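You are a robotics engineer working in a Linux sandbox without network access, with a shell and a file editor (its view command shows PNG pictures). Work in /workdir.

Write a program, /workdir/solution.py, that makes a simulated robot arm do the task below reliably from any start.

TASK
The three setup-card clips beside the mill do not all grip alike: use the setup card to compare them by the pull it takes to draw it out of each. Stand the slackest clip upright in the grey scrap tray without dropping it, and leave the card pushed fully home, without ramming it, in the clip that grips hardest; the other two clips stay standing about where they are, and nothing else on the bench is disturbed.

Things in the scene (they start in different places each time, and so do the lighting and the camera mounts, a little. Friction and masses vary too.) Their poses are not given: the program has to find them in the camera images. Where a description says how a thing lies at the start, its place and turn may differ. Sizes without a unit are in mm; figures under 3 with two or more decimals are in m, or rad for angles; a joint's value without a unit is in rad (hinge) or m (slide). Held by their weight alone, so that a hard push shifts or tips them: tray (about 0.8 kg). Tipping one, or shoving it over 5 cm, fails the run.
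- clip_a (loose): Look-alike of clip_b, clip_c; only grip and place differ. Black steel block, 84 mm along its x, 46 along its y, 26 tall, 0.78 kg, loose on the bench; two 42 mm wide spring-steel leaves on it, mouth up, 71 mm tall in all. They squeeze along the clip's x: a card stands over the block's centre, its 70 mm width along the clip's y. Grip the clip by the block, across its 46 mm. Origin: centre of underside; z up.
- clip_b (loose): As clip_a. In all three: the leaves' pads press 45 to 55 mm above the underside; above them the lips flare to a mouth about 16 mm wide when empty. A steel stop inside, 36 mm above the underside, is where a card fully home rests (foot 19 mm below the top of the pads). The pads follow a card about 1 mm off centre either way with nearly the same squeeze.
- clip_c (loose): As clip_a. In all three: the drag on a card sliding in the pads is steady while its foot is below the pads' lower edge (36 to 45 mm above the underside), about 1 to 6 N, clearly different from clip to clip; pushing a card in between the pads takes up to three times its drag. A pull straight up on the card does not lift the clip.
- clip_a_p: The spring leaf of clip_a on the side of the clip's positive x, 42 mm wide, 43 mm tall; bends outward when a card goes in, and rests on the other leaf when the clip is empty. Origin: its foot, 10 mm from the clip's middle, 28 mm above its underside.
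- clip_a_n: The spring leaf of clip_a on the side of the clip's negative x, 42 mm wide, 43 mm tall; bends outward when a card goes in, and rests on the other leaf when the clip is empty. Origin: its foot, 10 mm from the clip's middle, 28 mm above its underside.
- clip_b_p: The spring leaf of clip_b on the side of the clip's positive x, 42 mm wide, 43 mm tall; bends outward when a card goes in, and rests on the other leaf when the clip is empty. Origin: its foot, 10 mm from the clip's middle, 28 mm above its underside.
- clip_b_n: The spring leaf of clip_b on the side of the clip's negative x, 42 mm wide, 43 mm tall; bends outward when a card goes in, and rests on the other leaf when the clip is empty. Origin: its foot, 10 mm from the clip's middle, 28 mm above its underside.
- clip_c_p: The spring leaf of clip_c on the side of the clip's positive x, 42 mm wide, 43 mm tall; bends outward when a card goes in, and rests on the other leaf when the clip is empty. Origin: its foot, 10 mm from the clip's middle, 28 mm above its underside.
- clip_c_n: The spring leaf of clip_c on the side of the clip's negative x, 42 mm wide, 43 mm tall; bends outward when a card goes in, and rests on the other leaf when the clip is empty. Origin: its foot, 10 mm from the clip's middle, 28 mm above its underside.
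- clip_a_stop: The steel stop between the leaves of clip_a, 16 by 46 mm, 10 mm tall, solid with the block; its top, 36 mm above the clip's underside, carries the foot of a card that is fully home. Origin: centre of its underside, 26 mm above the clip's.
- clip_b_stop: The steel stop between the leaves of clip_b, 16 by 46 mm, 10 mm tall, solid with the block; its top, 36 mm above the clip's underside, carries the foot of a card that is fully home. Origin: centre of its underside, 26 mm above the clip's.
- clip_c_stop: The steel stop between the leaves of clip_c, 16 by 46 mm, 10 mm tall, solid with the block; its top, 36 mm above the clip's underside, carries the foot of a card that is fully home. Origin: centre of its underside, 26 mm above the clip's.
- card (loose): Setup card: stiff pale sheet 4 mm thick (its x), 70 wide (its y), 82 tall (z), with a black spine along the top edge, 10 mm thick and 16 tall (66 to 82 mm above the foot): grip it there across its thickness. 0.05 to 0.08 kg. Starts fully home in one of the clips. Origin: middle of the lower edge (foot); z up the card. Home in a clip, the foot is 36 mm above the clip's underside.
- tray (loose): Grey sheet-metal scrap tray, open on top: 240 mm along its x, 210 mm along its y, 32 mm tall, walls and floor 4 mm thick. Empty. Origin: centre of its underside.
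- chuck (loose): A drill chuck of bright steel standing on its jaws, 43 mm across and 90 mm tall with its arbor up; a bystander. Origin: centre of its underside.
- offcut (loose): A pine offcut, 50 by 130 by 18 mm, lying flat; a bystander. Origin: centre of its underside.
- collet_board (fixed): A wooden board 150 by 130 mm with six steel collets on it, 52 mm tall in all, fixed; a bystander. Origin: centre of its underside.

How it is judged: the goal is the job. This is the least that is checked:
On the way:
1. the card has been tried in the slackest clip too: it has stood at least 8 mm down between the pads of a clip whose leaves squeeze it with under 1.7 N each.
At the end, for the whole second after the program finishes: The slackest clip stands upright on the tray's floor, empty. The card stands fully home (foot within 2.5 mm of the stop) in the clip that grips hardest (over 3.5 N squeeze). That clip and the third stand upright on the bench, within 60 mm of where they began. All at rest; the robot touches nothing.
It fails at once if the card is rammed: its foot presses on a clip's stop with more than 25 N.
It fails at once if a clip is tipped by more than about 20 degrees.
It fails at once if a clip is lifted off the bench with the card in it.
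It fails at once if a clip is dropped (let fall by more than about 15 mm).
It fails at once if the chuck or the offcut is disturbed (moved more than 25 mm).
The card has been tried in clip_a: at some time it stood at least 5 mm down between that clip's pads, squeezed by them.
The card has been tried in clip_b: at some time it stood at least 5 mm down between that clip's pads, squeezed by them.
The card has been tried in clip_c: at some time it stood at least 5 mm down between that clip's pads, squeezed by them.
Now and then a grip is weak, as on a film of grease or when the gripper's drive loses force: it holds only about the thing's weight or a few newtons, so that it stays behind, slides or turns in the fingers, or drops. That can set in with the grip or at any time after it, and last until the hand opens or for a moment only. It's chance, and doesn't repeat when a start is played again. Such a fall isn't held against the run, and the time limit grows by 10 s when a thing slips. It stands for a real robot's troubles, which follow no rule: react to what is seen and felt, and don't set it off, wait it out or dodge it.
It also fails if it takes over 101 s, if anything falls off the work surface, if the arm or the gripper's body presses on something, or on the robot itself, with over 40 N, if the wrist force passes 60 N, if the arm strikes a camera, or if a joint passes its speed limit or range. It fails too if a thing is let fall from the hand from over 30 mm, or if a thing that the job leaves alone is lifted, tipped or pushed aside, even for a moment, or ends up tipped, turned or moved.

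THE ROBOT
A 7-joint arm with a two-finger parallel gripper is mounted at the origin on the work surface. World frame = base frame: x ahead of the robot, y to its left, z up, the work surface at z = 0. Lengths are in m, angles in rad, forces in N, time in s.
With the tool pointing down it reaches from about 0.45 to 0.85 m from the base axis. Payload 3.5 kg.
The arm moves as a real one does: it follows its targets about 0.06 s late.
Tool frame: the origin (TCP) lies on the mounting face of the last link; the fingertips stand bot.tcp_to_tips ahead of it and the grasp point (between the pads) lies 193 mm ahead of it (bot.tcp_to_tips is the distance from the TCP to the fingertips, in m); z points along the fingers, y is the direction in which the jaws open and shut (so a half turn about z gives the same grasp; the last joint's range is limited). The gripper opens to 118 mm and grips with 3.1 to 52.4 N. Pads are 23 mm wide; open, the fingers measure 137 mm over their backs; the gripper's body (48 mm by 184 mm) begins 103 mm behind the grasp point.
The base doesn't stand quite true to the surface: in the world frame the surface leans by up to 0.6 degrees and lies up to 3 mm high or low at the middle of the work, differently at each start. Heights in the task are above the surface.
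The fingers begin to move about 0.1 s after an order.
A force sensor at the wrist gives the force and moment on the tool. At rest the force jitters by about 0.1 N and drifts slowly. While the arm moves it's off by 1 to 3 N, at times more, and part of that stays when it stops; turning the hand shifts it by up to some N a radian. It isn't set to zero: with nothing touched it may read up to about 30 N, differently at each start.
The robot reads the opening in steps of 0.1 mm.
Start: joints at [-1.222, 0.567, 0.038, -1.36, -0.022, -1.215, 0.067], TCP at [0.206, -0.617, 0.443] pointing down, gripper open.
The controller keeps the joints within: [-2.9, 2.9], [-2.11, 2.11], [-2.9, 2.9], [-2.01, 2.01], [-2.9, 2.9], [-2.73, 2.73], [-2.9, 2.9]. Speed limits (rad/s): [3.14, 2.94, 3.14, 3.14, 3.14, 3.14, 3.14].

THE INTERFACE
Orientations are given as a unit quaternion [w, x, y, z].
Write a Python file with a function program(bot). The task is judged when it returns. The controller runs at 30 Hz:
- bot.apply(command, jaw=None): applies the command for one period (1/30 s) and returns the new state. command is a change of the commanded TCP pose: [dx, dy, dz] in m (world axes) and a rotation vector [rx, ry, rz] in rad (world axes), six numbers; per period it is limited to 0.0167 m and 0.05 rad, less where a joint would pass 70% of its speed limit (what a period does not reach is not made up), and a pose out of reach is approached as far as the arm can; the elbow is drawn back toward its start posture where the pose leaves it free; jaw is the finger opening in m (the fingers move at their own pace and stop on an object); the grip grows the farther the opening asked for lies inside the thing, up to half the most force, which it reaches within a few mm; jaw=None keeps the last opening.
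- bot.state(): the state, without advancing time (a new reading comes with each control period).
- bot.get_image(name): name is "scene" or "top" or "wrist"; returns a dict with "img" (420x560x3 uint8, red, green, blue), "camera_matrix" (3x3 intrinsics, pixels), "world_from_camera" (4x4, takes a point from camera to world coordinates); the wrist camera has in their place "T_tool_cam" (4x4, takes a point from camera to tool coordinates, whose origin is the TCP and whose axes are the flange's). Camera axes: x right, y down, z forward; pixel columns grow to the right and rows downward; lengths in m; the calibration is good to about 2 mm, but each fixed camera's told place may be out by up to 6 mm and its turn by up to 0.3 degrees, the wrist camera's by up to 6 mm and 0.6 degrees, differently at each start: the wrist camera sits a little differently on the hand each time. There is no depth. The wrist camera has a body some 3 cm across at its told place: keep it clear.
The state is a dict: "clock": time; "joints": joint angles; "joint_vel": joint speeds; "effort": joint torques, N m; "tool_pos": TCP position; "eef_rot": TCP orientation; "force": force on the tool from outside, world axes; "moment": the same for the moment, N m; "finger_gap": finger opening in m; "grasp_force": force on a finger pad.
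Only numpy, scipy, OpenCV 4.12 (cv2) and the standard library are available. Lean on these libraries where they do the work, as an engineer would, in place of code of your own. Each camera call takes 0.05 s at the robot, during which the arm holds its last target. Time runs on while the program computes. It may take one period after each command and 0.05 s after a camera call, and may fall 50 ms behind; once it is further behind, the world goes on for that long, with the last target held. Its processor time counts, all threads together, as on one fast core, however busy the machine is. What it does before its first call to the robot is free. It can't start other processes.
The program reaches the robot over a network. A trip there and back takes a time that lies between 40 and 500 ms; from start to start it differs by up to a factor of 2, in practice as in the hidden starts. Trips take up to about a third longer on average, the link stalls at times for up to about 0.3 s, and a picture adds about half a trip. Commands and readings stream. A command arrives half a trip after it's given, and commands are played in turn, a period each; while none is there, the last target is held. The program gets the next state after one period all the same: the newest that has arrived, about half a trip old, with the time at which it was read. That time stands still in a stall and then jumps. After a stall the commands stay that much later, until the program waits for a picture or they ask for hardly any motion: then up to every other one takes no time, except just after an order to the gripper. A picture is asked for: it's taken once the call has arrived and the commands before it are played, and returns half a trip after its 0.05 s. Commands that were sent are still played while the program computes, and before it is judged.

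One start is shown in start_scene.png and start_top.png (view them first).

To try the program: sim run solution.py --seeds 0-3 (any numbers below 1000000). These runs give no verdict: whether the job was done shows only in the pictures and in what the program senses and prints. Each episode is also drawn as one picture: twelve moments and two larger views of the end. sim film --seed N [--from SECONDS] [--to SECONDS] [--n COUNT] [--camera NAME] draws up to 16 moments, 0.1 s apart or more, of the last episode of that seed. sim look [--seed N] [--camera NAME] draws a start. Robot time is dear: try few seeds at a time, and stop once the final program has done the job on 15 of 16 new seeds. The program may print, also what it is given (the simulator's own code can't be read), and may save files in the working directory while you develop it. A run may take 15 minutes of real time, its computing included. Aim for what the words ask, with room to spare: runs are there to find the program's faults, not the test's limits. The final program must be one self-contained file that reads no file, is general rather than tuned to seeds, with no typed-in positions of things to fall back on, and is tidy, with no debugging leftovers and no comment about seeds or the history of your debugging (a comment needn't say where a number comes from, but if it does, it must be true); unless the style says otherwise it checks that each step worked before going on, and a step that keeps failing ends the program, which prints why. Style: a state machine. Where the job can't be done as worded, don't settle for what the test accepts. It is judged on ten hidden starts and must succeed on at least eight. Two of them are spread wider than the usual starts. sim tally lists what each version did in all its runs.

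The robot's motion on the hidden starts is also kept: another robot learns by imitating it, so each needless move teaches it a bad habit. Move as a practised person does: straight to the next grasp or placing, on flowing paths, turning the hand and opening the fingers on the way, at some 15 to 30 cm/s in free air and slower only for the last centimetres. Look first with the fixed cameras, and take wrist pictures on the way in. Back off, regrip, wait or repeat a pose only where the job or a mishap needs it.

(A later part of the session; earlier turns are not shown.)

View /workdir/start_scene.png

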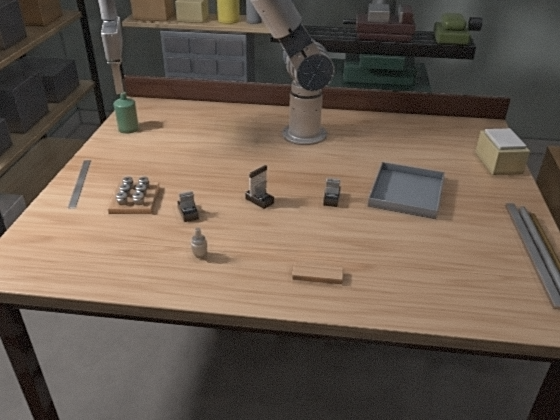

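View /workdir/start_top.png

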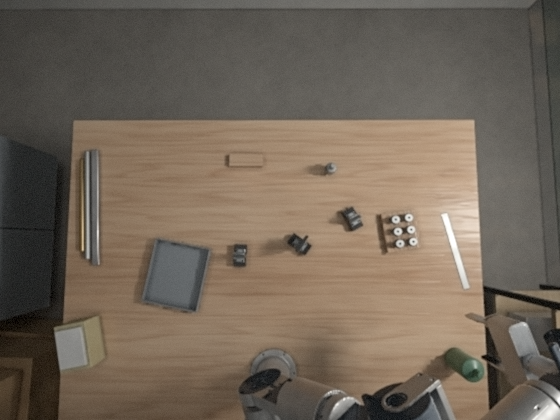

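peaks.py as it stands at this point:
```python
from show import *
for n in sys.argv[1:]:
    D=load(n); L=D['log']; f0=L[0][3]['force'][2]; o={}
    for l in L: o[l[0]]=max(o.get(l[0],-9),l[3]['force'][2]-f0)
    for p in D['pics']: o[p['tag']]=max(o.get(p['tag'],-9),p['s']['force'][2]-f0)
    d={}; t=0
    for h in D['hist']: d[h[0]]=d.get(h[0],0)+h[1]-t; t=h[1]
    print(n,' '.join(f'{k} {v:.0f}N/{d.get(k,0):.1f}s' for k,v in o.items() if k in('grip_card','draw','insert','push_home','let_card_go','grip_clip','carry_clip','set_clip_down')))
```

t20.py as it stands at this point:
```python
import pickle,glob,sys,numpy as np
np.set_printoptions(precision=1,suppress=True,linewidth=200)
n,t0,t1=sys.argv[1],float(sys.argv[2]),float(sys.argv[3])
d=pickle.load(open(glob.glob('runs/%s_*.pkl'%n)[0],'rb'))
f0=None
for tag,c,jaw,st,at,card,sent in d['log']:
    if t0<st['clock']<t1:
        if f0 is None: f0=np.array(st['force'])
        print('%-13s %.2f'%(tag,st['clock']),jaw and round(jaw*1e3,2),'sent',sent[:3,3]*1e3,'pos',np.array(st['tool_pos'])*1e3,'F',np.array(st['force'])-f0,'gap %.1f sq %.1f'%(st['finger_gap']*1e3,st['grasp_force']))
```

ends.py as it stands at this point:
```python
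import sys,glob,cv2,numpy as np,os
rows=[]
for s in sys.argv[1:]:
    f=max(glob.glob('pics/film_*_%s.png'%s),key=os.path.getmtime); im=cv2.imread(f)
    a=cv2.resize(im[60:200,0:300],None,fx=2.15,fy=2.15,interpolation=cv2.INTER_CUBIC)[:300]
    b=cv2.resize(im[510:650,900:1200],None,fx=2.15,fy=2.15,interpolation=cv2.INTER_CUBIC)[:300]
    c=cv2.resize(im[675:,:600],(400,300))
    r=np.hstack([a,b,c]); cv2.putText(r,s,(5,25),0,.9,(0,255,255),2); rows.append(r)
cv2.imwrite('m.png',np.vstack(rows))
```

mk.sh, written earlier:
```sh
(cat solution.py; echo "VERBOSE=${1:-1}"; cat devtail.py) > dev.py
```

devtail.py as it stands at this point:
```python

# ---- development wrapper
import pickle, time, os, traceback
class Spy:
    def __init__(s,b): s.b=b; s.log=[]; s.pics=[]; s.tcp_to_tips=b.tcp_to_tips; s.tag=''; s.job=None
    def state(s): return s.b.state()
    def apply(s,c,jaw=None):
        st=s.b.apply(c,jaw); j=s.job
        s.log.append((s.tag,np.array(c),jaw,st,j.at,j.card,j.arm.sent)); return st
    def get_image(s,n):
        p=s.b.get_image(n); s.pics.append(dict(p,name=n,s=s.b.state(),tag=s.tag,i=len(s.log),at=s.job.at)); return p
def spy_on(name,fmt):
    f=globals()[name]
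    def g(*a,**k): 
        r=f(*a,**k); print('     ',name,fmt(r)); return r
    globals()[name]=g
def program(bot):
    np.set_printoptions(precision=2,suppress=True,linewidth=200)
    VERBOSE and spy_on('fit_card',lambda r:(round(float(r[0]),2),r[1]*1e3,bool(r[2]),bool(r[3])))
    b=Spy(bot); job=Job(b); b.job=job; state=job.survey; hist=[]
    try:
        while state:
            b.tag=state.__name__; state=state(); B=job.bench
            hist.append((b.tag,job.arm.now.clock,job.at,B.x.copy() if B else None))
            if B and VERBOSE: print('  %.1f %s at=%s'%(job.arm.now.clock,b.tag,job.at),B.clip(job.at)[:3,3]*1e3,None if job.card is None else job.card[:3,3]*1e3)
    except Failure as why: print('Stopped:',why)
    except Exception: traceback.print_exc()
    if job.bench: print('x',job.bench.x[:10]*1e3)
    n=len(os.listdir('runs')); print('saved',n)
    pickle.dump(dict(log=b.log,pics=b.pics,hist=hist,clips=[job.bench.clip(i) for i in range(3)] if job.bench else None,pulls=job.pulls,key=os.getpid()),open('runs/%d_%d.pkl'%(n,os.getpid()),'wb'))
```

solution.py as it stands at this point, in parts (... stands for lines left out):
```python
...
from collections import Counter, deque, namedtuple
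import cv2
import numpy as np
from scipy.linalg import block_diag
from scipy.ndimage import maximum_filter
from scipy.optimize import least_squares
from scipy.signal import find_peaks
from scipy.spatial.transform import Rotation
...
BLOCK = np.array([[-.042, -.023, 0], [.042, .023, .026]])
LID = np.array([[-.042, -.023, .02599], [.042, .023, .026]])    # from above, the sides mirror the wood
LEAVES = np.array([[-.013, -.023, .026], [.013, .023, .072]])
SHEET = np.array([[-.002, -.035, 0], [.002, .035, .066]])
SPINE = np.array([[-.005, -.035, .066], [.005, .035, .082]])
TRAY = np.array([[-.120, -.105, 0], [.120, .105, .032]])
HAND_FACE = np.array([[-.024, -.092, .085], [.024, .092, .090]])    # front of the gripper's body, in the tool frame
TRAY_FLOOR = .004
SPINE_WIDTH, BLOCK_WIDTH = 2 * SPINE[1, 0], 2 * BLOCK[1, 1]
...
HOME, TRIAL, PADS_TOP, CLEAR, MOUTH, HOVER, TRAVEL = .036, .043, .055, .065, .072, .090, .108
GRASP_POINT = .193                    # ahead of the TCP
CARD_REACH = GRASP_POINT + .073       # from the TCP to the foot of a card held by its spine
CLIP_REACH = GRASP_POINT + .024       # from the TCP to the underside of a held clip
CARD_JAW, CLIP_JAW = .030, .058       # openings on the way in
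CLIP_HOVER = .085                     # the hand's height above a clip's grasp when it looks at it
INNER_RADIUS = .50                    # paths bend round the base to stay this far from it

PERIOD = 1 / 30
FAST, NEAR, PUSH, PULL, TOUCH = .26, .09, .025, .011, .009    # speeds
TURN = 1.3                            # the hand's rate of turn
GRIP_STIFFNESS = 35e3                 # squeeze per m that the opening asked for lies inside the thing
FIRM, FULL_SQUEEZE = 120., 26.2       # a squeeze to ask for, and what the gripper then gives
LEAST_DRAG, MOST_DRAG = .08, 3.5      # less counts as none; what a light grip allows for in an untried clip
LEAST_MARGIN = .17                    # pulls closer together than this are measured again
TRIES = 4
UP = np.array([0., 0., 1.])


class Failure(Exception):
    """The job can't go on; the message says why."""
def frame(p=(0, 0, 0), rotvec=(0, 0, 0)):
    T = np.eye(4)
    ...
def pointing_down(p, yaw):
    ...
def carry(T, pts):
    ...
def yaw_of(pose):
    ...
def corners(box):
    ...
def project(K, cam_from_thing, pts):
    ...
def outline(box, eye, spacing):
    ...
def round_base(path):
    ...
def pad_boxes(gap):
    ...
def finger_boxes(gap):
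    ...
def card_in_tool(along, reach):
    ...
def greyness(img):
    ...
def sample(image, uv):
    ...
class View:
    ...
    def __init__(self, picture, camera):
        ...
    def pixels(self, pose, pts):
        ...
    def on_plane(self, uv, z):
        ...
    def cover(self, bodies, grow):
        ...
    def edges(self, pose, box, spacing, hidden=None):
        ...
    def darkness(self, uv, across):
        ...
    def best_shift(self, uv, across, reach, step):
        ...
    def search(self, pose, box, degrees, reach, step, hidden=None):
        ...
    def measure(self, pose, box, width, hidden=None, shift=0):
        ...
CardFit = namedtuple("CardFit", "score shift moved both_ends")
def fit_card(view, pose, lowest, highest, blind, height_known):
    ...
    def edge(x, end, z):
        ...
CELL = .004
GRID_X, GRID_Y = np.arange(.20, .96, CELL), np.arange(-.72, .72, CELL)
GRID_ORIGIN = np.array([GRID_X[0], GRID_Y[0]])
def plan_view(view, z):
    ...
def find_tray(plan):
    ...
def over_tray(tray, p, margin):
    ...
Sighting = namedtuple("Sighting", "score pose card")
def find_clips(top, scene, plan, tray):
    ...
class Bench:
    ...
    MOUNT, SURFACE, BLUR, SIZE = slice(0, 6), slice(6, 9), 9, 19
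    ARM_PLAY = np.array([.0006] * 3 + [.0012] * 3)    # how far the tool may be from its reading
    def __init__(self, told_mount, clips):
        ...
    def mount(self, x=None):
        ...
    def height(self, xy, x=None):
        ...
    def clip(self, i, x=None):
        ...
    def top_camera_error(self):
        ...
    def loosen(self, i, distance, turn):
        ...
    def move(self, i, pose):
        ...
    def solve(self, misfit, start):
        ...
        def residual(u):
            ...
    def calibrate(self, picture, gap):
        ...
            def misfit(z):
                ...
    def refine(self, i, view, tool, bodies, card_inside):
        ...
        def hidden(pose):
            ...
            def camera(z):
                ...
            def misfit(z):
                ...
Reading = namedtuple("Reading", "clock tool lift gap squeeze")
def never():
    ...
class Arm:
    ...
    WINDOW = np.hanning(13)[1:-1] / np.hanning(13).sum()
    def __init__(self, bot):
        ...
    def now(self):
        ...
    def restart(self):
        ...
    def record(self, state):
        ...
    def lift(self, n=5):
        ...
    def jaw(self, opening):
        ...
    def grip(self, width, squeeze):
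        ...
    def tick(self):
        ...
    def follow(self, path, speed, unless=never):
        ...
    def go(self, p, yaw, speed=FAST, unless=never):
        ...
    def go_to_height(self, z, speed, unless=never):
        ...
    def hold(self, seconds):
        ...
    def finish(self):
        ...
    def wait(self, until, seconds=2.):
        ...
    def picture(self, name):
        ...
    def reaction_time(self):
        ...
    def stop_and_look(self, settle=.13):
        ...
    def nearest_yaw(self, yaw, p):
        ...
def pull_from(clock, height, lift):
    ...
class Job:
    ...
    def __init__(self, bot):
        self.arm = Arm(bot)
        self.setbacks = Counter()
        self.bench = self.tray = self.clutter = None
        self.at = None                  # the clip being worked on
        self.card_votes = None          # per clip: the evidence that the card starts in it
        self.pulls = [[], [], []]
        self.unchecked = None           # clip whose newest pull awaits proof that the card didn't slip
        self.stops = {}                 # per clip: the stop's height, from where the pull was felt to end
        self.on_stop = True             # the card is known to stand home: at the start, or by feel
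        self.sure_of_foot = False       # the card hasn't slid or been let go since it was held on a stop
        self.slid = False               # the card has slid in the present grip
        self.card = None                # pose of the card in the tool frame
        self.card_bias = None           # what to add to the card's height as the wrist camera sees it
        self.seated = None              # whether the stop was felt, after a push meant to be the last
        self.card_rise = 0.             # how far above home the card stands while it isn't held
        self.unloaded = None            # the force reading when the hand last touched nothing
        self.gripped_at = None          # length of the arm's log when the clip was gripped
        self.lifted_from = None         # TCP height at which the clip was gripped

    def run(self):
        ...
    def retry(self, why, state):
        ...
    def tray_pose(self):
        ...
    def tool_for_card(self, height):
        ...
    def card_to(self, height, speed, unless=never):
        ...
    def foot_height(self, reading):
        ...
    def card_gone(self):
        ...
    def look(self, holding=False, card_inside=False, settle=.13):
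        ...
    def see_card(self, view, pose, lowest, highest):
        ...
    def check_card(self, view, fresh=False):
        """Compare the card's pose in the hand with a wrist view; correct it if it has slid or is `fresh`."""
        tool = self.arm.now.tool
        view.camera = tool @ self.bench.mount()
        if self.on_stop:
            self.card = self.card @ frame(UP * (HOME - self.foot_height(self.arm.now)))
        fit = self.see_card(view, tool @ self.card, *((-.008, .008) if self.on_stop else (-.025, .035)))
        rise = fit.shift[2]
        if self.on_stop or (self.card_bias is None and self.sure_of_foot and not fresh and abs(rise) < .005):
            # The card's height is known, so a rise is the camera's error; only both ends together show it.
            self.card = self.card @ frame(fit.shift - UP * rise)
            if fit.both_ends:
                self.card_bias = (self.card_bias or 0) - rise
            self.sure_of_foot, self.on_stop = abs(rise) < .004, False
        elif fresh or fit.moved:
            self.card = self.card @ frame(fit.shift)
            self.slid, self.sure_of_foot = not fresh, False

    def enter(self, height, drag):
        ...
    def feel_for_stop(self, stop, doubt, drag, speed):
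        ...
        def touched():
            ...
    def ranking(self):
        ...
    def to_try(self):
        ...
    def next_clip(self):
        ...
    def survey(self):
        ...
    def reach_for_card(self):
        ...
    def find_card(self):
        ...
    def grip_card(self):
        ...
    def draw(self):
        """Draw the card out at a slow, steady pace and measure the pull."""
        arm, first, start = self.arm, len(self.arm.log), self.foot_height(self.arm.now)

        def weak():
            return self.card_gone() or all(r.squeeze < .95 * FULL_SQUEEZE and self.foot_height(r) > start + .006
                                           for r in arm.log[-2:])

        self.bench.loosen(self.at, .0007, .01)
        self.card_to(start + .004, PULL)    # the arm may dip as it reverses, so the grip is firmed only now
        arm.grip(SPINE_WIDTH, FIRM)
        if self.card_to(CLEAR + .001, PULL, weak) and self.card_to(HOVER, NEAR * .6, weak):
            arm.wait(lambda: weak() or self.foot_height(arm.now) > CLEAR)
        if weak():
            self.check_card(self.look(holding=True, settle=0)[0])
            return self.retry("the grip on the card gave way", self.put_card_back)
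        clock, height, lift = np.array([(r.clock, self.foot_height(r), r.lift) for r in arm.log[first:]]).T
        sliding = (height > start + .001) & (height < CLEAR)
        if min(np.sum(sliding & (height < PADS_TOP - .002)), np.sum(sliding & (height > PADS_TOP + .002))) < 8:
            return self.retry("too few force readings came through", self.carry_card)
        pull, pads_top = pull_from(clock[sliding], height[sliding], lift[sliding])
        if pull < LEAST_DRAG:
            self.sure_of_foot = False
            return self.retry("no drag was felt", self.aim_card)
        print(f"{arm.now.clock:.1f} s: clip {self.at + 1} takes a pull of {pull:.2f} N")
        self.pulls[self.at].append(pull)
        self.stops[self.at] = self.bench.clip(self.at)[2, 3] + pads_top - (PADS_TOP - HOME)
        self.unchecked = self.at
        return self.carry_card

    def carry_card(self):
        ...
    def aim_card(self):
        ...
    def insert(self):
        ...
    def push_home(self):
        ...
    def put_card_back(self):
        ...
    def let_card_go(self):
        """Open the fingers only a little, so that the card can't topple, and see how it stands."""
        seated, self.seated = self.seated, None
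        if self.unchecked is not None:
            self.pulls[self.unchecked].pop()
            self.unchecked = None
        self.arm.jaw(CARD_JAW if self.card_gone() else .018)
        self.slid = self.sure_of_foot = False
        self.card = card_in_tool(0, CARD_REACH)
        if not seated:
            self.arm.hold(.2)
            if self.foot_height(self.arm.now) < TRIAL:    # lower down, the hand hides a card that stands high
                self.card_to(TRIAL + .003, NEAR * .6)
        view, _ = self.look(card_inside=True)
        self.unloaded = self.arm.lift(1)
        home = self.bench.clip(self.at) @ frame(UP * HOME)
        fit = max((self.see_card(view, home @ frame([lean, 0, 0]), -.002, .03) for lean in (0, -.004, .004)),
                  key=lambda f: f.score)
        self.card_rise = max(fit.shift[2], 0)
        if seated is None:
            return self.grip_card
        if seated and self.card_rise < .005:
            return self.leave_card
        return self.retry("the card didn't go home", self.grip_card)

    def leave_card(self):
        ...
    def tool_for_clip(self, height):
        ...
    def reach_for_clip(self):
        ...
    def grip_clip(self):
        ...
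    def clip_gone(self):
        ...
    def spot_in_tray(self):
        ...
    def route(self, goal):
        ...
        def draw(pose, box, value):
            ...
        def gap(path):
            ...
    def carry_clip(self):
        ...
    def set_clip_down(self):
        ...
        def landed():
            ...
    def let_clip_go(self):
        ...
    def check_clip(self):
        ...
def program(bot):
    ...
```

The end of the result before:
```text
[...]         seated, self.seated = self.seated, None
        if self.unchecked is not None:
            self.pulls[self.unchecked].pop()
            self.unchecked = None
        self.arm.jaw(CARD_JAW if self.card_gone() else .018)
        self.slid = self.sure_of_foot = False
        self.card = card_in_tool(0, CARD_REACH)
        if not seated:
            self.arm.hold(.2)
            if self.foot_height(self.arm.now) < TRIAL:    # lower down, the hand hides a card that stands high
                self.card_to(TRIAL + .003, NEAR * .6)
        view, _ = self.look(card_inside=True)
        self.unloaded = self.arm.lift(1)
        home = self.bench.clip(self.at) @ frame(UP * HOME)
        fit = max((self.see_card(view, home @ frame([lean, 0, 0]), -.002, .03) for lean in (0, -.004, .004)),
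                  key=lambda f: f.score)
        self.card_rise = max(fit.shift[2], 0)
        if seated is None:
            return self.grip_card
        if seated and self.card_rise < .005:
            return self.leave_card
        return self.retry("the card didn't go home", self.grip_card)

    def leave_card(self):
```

```bash
cd /workdir && python3 - <<'E'
s=open('solution.py').read()
def rep(a,b):
    global s
    assert s.count(a)==1,a
    s=s.replace(a,b)
rep('''        if weak():
            self.check_card(self.look(holding=True, settle=0)[0])
''','''        if weak():
            if not self.card_gone():
                self.check_card(self.look(holding=True, settle=0)[0])
''')
rep("if seated and self.card_rise < .005:","if seated and self.card_rise < (.005 if fit.both_ends else .010):")
open('solution.py','w').write(s)
E
sh mk.sh 1 && python3 - <<'E'
s=open('dev.py').read()
s=s.replace("            b.tag=state.__name__; state=state()","            if state.__name__=='draw' and job.at!=0 and not hasattr(job,'f%d'%job.at): setattr(job,'f%d'%job.at,1); state=job.put_card_back\n            b.tag=state.__name__; state=state()")
open('devshort.py','w').write(s)
E
sim run devshort.py --seeds 121 | grep -v drawn | cut -c1-140; python3 peaks.py 32
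```

```text
seed 121: ran (72.43 s, 0.8 s of it while the program computed)
  peaks (forces smoothed over 0.04 s; joint_speed as a share of its limit): {'wrist_N': 14.96, 'joint_speed': 0.32}
  printed:
      0.4 survey at=0 [417.42  86.51   0.  ] None
      3.6 reach_for_card at=0 [417.42  86.51   0.  ] [  0.   0. 266.]
          fit_card (1.33, array([ 0.,  4., -0.]), True, True)
      4.2 find_card at=0 [424.21  87.4   -2.89] [  0.   0. 266.]
          fit_card (1.27, array([ 0. , -3.5,  0. ]), True, True)
      6.0 grip_card at=0 [424.36  87.38  -3.04] [ -3.5    0.   266.26]
          fit_card (1.39, array([0., 0., 0.]), False, True)
    8.8 s: the grip on the card gave way
      8.8 draw at=0 [424.35  87.32  -3.09] [ -3.5    0.   266.26]
      10.2 put_card_back at=0 [424.35  87.32  -3.09] [ -3.5    0.   266.26]
          fit_card (1.5, array([0., 0., 1.]), False, True)
          fit_card (0.29, array([0. , 0.5, 0. ]), False, True)
          fit_card (0.87, array([0. , 0.5, 0. ]), False, True)
      11.2 let_card_go at=0 [424.27  87.36  -3.11] [  0.   0. 266.]
          fit_card (1.42, array([ 0.  ,  0.25, -0.5 ]), False, True)
      12.4 grip_card at=0 [424.27  87.36  -3.11] [  0.25   0.   266.5 ]
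          fit_card (1.47, array([0., 0., 0.]), False, True)
      13.7 insert at=0 [424.32  87.36  -3.1 ] [  0.25   0.   265.06]
    17.0 s: clip 1 takes a pull of 0.84 N
      17.0 draw at=0 [424.32  87.36  -3.1 ] [  0.25   0.   265.06]
      18.8 carry_card at=1 [ 429.19 -163.13   -1.77] [  0.25   0.   265.06]
          fit_card (1.44, array([0. , 0.5, 1. ]), False, True)
      20.0 aim_card at=1 [ 429.6  -160.25   -1.92] [  0.25   0.   265.06]
          fit_card (1.26, array([0.  , 0.25, 0.5 ]), False, True)
      21.7 insert at=1 [ 429.81 -159.95   -2.12] [  0.25   0.   265.06]
      22.4 put_card_back at=1 [ 429.81 -159.95   -2.12] [  0.25   0.   265.06]
          fit_card (1.48, array([0. , 0.5, 0.5]), False, True)
          fit_card (0.93, array([ 0.  ,  0.75, -0.5 ]), False, True)
          fit_card (0.83, array([0.  , 0.75, 0.  ]), False, True)
      23.4 let_card_go at=1 [ 429.93 -159.73   -2.13] [  0.   0. 266.]
          fit_card (1.41, array([ 0.  , -1.25, -2.  ]), False, True)
      24.6 grip_card at=1 [ 429.88 -159.62   -2.23] [ -1.25   0.   268.  ]
          fit_card (1.31, array([ 0.  , -0.25, -2.5 ]), True, True)
      25.9 insert at=1 [ 429.88 -159.57   -2.19] [ -1.5    0.   264.21]
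          fit_card (1.59, array([0. , 0.5, 0.5]), False, True)
    27.7 s: the grip on the card gave way
      27.7 draw at=1 [ 429.89 -159.38   -2.15] [ -1.5    0.   264.21]
      28.4 put_card_back at=1 [ 429.89 -159.38   -2.15] [ -1.5    0.   264.21]
          fit_card (1.53, array([ 0., -1.,  2.]), False, True)
          fit_card (0.75, array([ 0.  , -0.25,  0.5 ]), False, True)
          fit_card (0.75, array([ 0. , -0.5,  1. ]), False, True)
      29.5 let_card_go at=1 [ 430.01 -159.33   -2.08] [  0.   0. 266.]
          fit_card (1.36, array([ 0.  ,  0.25, -2.  ]), False, True)
      30.6 grip_card at=1 [ 429.95 -159.32   -2.05] [  0.25   0.   268.  ]
          fit_card (1.29, array([ 0.  , -0.75, -0.5 ]), False, True)
      31.7 insert at=1 [ 429.95 -159.32   -2.05] [ -0.5    0.   267.03]
    35.0 s: clip 2 takes a pull of 0.35 N
      35.0 draw at=1 [ 429.95 -159.32   -2.05] [ -0.5    0.   267.03]
      36.2 carry_card at=2 [ 586.91 -169.44   -3.14] [ -0.5    0.   267.03]
          fit_card (1.18, array([ 0.,  0., -4.]), True, False)
    37.2 s: the card slid in the fingers
      37.2 aim_card at=2 [ 586.46 -167.89   -3.56] [ -0.5    0.   271.03]
      39.0 put_card_back at=2 [ 586.46 -167.89   -3.56] [ -0.5    0.   271.03]
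          fit_card (1.14, array([0., 0., 6.]), True, False)
          fit_card (0.44, array([ 0. , -5.5, 14.5]), True, True)
          fit_card (0.47, array([ 0.,  0., 24.]), True, False)
      39.9 let_card_go at=2 [ 586.67 -167.87   -3.35] [  0.   0. 266.]
          fit_card (1.12, array([ 0.,  0., -7.]), True, False)
      41.0 grip_card at=2 [ 586.92 -167.9    -3.21] [  0.   0. 273.]
          fit_card (1.27, array([0.  , 0.25, 0.  ]), False, False)
      42.8 insert at=2 [ 587.01 -167.95   -3.2 ] [  0.25   0.   267.97]
      42.8 put_card_back at=2 [ 587.01 -167.95   -3.2 ] [  0.25   0.   267.97]
          fit_card (1.17, array([ 0.  , -0.25, -1.  ]), False, True)
          fit_card (0.76, array([ 0.  ,  1.25, -2.  ]), False, True)
          fit_card (0.82, array([ 0.  , -0.25,  0.5 ]), False, True)
      43.9 let_card_go at=2 [ 587.01 -167.95   -3.2 ] [  0.   0. 266.]
          fit_card (1.16, array([ 0. ,  0. , -2.5]), False, False)
      45.0 grip_card at=2 [ 587.01 -167.95   -3.2 ] [  0.    0.  268.5]
          fit_card (1.22, array([0.  , 0.25, 0.  ]), False, False)
      45.7 insert at=2 [ 587.03 -167.97   -3.19] [  0.25   0.   267.18]
    49.0 s: clip 3 takes a pull of 1.69 N
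      49.0 draw at=2 [ 587.03 -167.97   -3.19] [  0.25   0.   267.18]
      50.3 carry_card at=1 [ 429.95 -159.38   -2.04] [  0.25   0.   267.18]
          fit_card (1.53, array([ 0. , -0.5,  1.5]), False, True)
      51.2 aim_card at=1 [ 429.99 -159.2    -1.97] [  0.25   0.   267.18]
          fit_card (1.45, array([ 0. , -0.5,  1.5]), False, True)
      52.9 insert at=1 [ 430.08 -159.22   -1.93] [  0.25   0.   267.18]
    55.5 s: clip 2 takes a pull of 0.39 N
      55.5 draw at=1 [ 430.08 -159.22   -1.93] [  0.25   0.   267.18]
      56.7 carry_card at=2 [ 587.03 -167.95   -3.12] [  0.25   0.   267.18]
          fit_card (1.19, array([0. , 0. , 1.5]), False, False)
      57.7 aim_card at=2 [ 587.03 -167.95   -3.12] [  0.25   0.   267.18]
      60.5 push_home at=2 [ 587.03 -167.95   -3.12] [  0.25   0.   267.18]
          fit_card (1.14, array([0., 0., 3.]), False, False)
          fit_card (0.57, array([ 0.  , -5.25, 11.  ]), True, True)
          fit_card (0.37, array([0., 0., 5.]), False, False)
      61.2 let_card_go at=2 [ 587.03 -167.95   -3.12] [  0.   0. 266.]
      61.6 leave_card at=1 [ 430.08 -159.22   -1.93] [  0.   0. 266.]
      62.6 reach_for_clip at=1 [ 430.08 -159.22   -1.93] [  0.   0. 266.]
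      64.9 grip_clip at=1 [ 430.12 -159.81   -1.92] [  0.   0. 266.]
      68.5 carry_clip at=1 [ 430.12 -159.81   -1.92] [  0.   0. 266.]
      70.5 set_clip_down at=1 [430.07 373.27  -3.16] [  0.   0. 266.]
    71.0 s: done; clip 2 is in the tray and the card in clip 3
      71.0 check_clip at=1 [430.07 373.27  -3.16] [  0.   0. 266.]
    x [ -4.35   1.42   2.96  -2.06  -1.33   0.49  -2.42  -7.22  -2.33 418.83]
    saved 32
1 run
32 grip_card 7N/7.4s draw 13N/17.2s let_card_go 12N/5.8s insert 13N/9.6s push_home 10N/2.8s grip_clip 1N/2.3s carry_clip -1N/3.6s set_clip_down 16N/2.0s
```

```bash
cd /workdir && python3 t20.py 32 6.2 8.8 | awk 'NR%5==1' | cut -c1-160; echo; python3 t20.py 32 26 27.8 | awk 'NR%3==1'
```

```text
draw          6.23 None sent [424.6  87.8 299.7] pos [423.9  87.5 299.2] F [0. 0. 0.] gap 10.0 sq 6.7
draw          6.40 None sent [425.6  88.4 301. ] pos [423.9  87.5 299.4] F [-0.3  0.1 -2. ] gap 10.0 sq 6.5
draw          6.57 None sent [426.7  89.  302.4] pos [424.7  87.9 301. ] F [-0.2 -1.3 -1.5] gap 10.0 sq 6.7
draw          6.73 None sent [427.2  89.4 304. ] pos [426.4  88.8 303.3] F [-0.4 -0.4 -1.8] gap 9.9 sq 26.2
draw          6.90 None sent [427.3  89.4 305.8] pos [427.1  89.4 305.3] F [-0.1  0.2 -1.6] gap 9.9 sq 26.2
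draw          7.07 None sent [427.3  89.4 307.6] pos [427.2  89.5 307.3] F [-0.2  0.4 -1.4] gap 9.9 sq 26.2
draw          7.23 None sent [427.3  89.4 309.4] pos [427.2  89.5 309.2] F [-0.1  0.4 -1.3] gap 9.9 sq 26.2
draw          7.40 None sent [427.3  89.4 311.3] pos [427.2  89.5 311. ] F [-0.7  0.  -1.9] gap 9.9 sq 26.2
draw          7.57 None sent [427.3  89.5 313.1] pos [427.2  89.5 312.8] F [-0.2  0.3 -1.5] gap 9.9 sq 26.2
draw          7.73 None sent [427.3  89.5 314.9] pos [427.2  89.5 314.6] F [-0.4  0.5 -1.3] gap 9.9 sq 26.2
draw          7.89 None sent [427.3  89.5 316.8] pos [427.2  89.5 316.3] F [-0.3  1.  -1.4] gap 9.9 sq 26.2
draw          8.07 None sent [427.3  89.5 318.6] pos [427.2  89.5 318.3] F [-0.2  0.8 -0.7] gap 9.9 sq 26.2
draw          8.23 None sent [427.3  89.5 320.4] pos [427.3  89.5 320.2] F [-0.2  0.3 -0.5] gap 9.9 sq 26.2
draw          8.40 None sent [427.3  89.5 322.2] pos [427.3  89.5 321.9] F [-0.3  0.5 -0.6] gap 10.0 sq 4.3
draw          8.57 None sent [427.3  89.5 323.3] pos [427.2  89.5 323.6] F [-0.3  0.1 -0.5] gap 10.0 sq 4.3

draw          26.02 None sent [ 430.2 -160.1  296.5] pos [ 430.3 -160.4  298. ] F [0. 0. 0.] gap 10.0 sq 5.4
draw          26.12 None sent [ 430.2 -160.2  296.8] pos [ 430.3 -160.4  298. ] F [-0.1 -0.  -0.1] gap 10.0 sq 5.4
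draw          26.23 None sent [ 430.3 -160.3  297.6] pos [ 430.3 -160.4  298. ] F [-0.   0.1 -0.1] gap 10.0 sq 5.4
draw          26.32 None sent [ 430.3 -160.4  298.6] pos [ 430.3 -160.4  298. ] F [-0.  0.  0.] gap 10.0 sq 5.4
draw          26.43 None sent [ 430.4 -160.5  299.6] pos [ 430.3 -160.4  298. ] F [ 0.1 -0.  -0.2] gap 10.0 sq 5.4
draw          26.52 None sent [ 430.5 -160.7  300.6] pos [ 430.3 -160.4  298. ] F [-0.   0.1 -0.1] gap 10.0 sq 5.5
draw          26.62 None sent [ 430.5 -160.8  301.7] pos [ 430.3 -160.4  298. ] F [ 0.4 -0.8 -0.6] gap 10.0 sq 5.4
draw          26.72 None sent [ 430.6 -160.9  302.8] pos [ 430.2 -160.4  298. ] F [ 1.6 -2.4 -2.2] gap 9.9 sq 26.2
draw          26.82 None sent [ 430.6 -160.9  303.9] pos [ 430.1 -160.4  298.1] F [ 2.9 -2.4 -6. ] gap 9.9 sq 26.2
draw          26.93 None sent [ 430.6 -160.9  305. ] pos [ 429.  -160.6  298.9] F [  1.6  -1.1 -11.4] gap 9.9 sq 17.9
draw          27.02 None sent [ 430.6 -160.9  306. ] pos [ 428.7 -161.2  301.5] F [  1.2  -1.2 -11.1] gap 9.9 sq 12.5
draw          27.12 None sent [ 430.6 -160.9  307.1] pos [ 429.4 -161.3  304.7] F [  1.3  -1.5 -10.9] gap 9.9 sq 12.4
draw          27.23 None sent [ 430.6 -160.9  308.2] pos [ 429.9 -161.1  306.7] F [  1.2  -1.5 -11.1] gap 9.9 sq 12.4
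draw          27.32 None sent [ 430.6 -160.9  309.2] pos [ 430.2 -160.9  308.3] F [  1.   -1.6 -11.2] gap 9.9 sq 12.4
draw          27.43 None sent [ 430.6 -160.9  309.6] pos [ 430.4 -160.8  309.6] F [  0.8  -1.5 -11.1] gap 9.9 sq 12.4
put_card_back 27.70 9.84 sent [ 430.6 -160.9  309.7] pos [ 430.5 -160.8  310.4] F [  0.7  -1.4 -11.2] gap 9.9 sq 12.4
```

```bash
cd /workdir && python3 - <<'E'
s=open('solution.py').read()
def rep(a,b):
    global s
    assert s.count(a)==1,a
    s=s.replace(a,b)
rep('''            self.card = self.card @ frame(fit.shift)
            self.slid, self.sure_of_foot = not fresh, False
''','''            self.sure_of_foot = False
            self.slid = not fresh and (fit.both_ends or abs(rise) > ONE_END_DOUBT)
            if fresh or self.slid:
                self.card = self.card @ frame(fit.shift)
''')
rep("(.005 if fit.both_ends else .010):","(.005 if fit.both_ends else .004 + ONE_END_DOUBT):")
rep("TRIES = 4\n","ONE_END_DOUBT = .006                  # how far out the card's height may be when one end of its spine is seen\nTRIES = 4\n")
rep("LEAST_DRAG, MOST_DRAG = .08, 3.5      # less counts as none; what a light grip allows for in an untried clip\n",
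"LEAST_DRAG = .08                      # a smaller pull means that the card wasn't between the pads\nMOST_DRAG = 3.5                       # the drag that a light grip allows for in a clip not yet tried\n")
open('solution.py','w').write(s)
E
python3 -m pyflakes solution.py; awk 'length>120{print FNR" "length}' solution.py; sed -n '/^def fit_card/,/^# ---/p' solution.py; sim run solution.py --seeds 124-127 | grep -v drawn; python3 ends.py 124 125 126 127
```

View /workdir/m.png

```text
def fit_card(view, pose, lowest, highest, blind, height_known):
    """Where the two ends of the spine put a card that is expected at `pose`.

    The front end, under the camera, shows its upper and lower edge and an even top face. Of the rear end
    a finger may leave only a corner in sight, and in the `blind` mask it can't be made out at all; the
    front end alone then gives the card's rise or, if the height is known, its shift along the spine.
    The shift is in the card's frame; `moved` says that it fits clearly better than none."""
    along, rise = (g.ravel() for g in np.meshgrid(np.arange(-.008, .0081, .00025), np.arange(lowest, highest, .0005)))
    shifts = np.c_[np.zeros_like(along), along, rise]
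    side, front = np.sign(np.linalg.solve(pose, view.camera)[:2, 3])

    def edge(x, end, z):
        pts = np.array([[side * x, end * SPINE[1, 1], z] for x in np.linspace(*x, 5)])
        outward = view.pixels(pose, pts[0] * [1, 1.1, 1]) - view.pixels(pose, pts[0])
        uv = view.pixels(pose, pts + shifts[:, None])
        return view.darkness(uv, outward / np.linalg.norm(outward)), ~sample(blind, uv).any(-1)

    bottom, top = SPINE[:, 2]
    upper, lower = edge((-.002, .002), front, top)[0], edge((-.001, .001), front, bottom)[0]
    (middle, _), (corner, clear) = edge((-.002, .002), -front, top), edge((-.004, -.0025), -front, top)
    unseen = .45 - .3 * np.abs(rise if height_known else along) / .001
    face = np.array([[x, front * y, top] for x in (-.002, .002) for y in np.linspace(.021, .033, 6)])
    patchy = sample(view.woodness, view.pixels(pose, face + shifts[:, None])).std(-1)
    score = upper + .7 * lower - 1.5 * patchy + np.where(clear, np.maximum(middle, corner), unseen)
    score -= .1 * np.abs(along) / .003 + .1 * np.tanh(np.abs(rise) / .003)
    best, unmoved = score.argmax(), score[np.abs(shifts).max(1) < .0011].max()
    return CardFit(score[best], shifts[best], score[best] > unmoved + .15, clear[best])


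# ---------------------------------------------------------------- fixed cameras
seed 124: ran (39.56 s, 0.37 s of it while the program computed)
  peaks (forces smoothed over 0.04 s; joint_speed as a share of its limit): {'wrist_N': 19.86, 'joint_speed': 0.3}
  printed:
    10.0 s: clip 2 takes a pull of 0.92 N
    16.7 s: clip 3 takes a pull of 0.28 N
    23.6 s: clip 1 takes a pull of 1.72 N
    38.2 s: done; clip 3 is in the tray and the card in clip 1
seed 125: ran (41.93 s, 0.35 s of it while the program computed)
  peaks (forces smoothed over 0.04 s; joint_speed as a share of its limit): {'wrist_N': 16.13, 'joint_speed': 0.5}
  printed:
    10.1 s: clip 1 takes a pull of 1.10 N
    17.3 s: clip 2 takes a pull of 0.21 N
    24.3 s: clip 3 takes a pull of 1.72 N
    40.6 s: done; clip 2 is in the tray and the card in clip 3
seed 126: ran (41.27 s, 0.42 s of it while the program computed)
  peaks (forces smoothed over 0.04 s; joint_speed as a share of its limit): {'wrist_N': 17.73, 'joint_speed': 0.46}
  printed:
    8.9 s: clip 2 takes a pull of 0.92 N
    15.7 s: clip 3 takes a pull of 1.92 N
    22.5 s: clip 1 takes a pull of 0.17 N
    39.9 s: done; clip 1 is in the tray and the card in clip 3
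seed 127: ran (40.48 s, 0.41 s of it while the program computed)
  peaks (forces smoothed over 0.04 s; joint_speed as a share of its limit): {'wrist_N': 20.12, 'joint_speed': 0.27}
  printed:
    9.2 s: clip 2 takes a pull of 0.97 N
    16.4 s: clip 3 takes a pull of 1.82 N
    23.8 s: clip 1 takes a pull of 0.39 N
    39.1 s: done; clip 1 is in the tray and the card in clip 3
4 run
```

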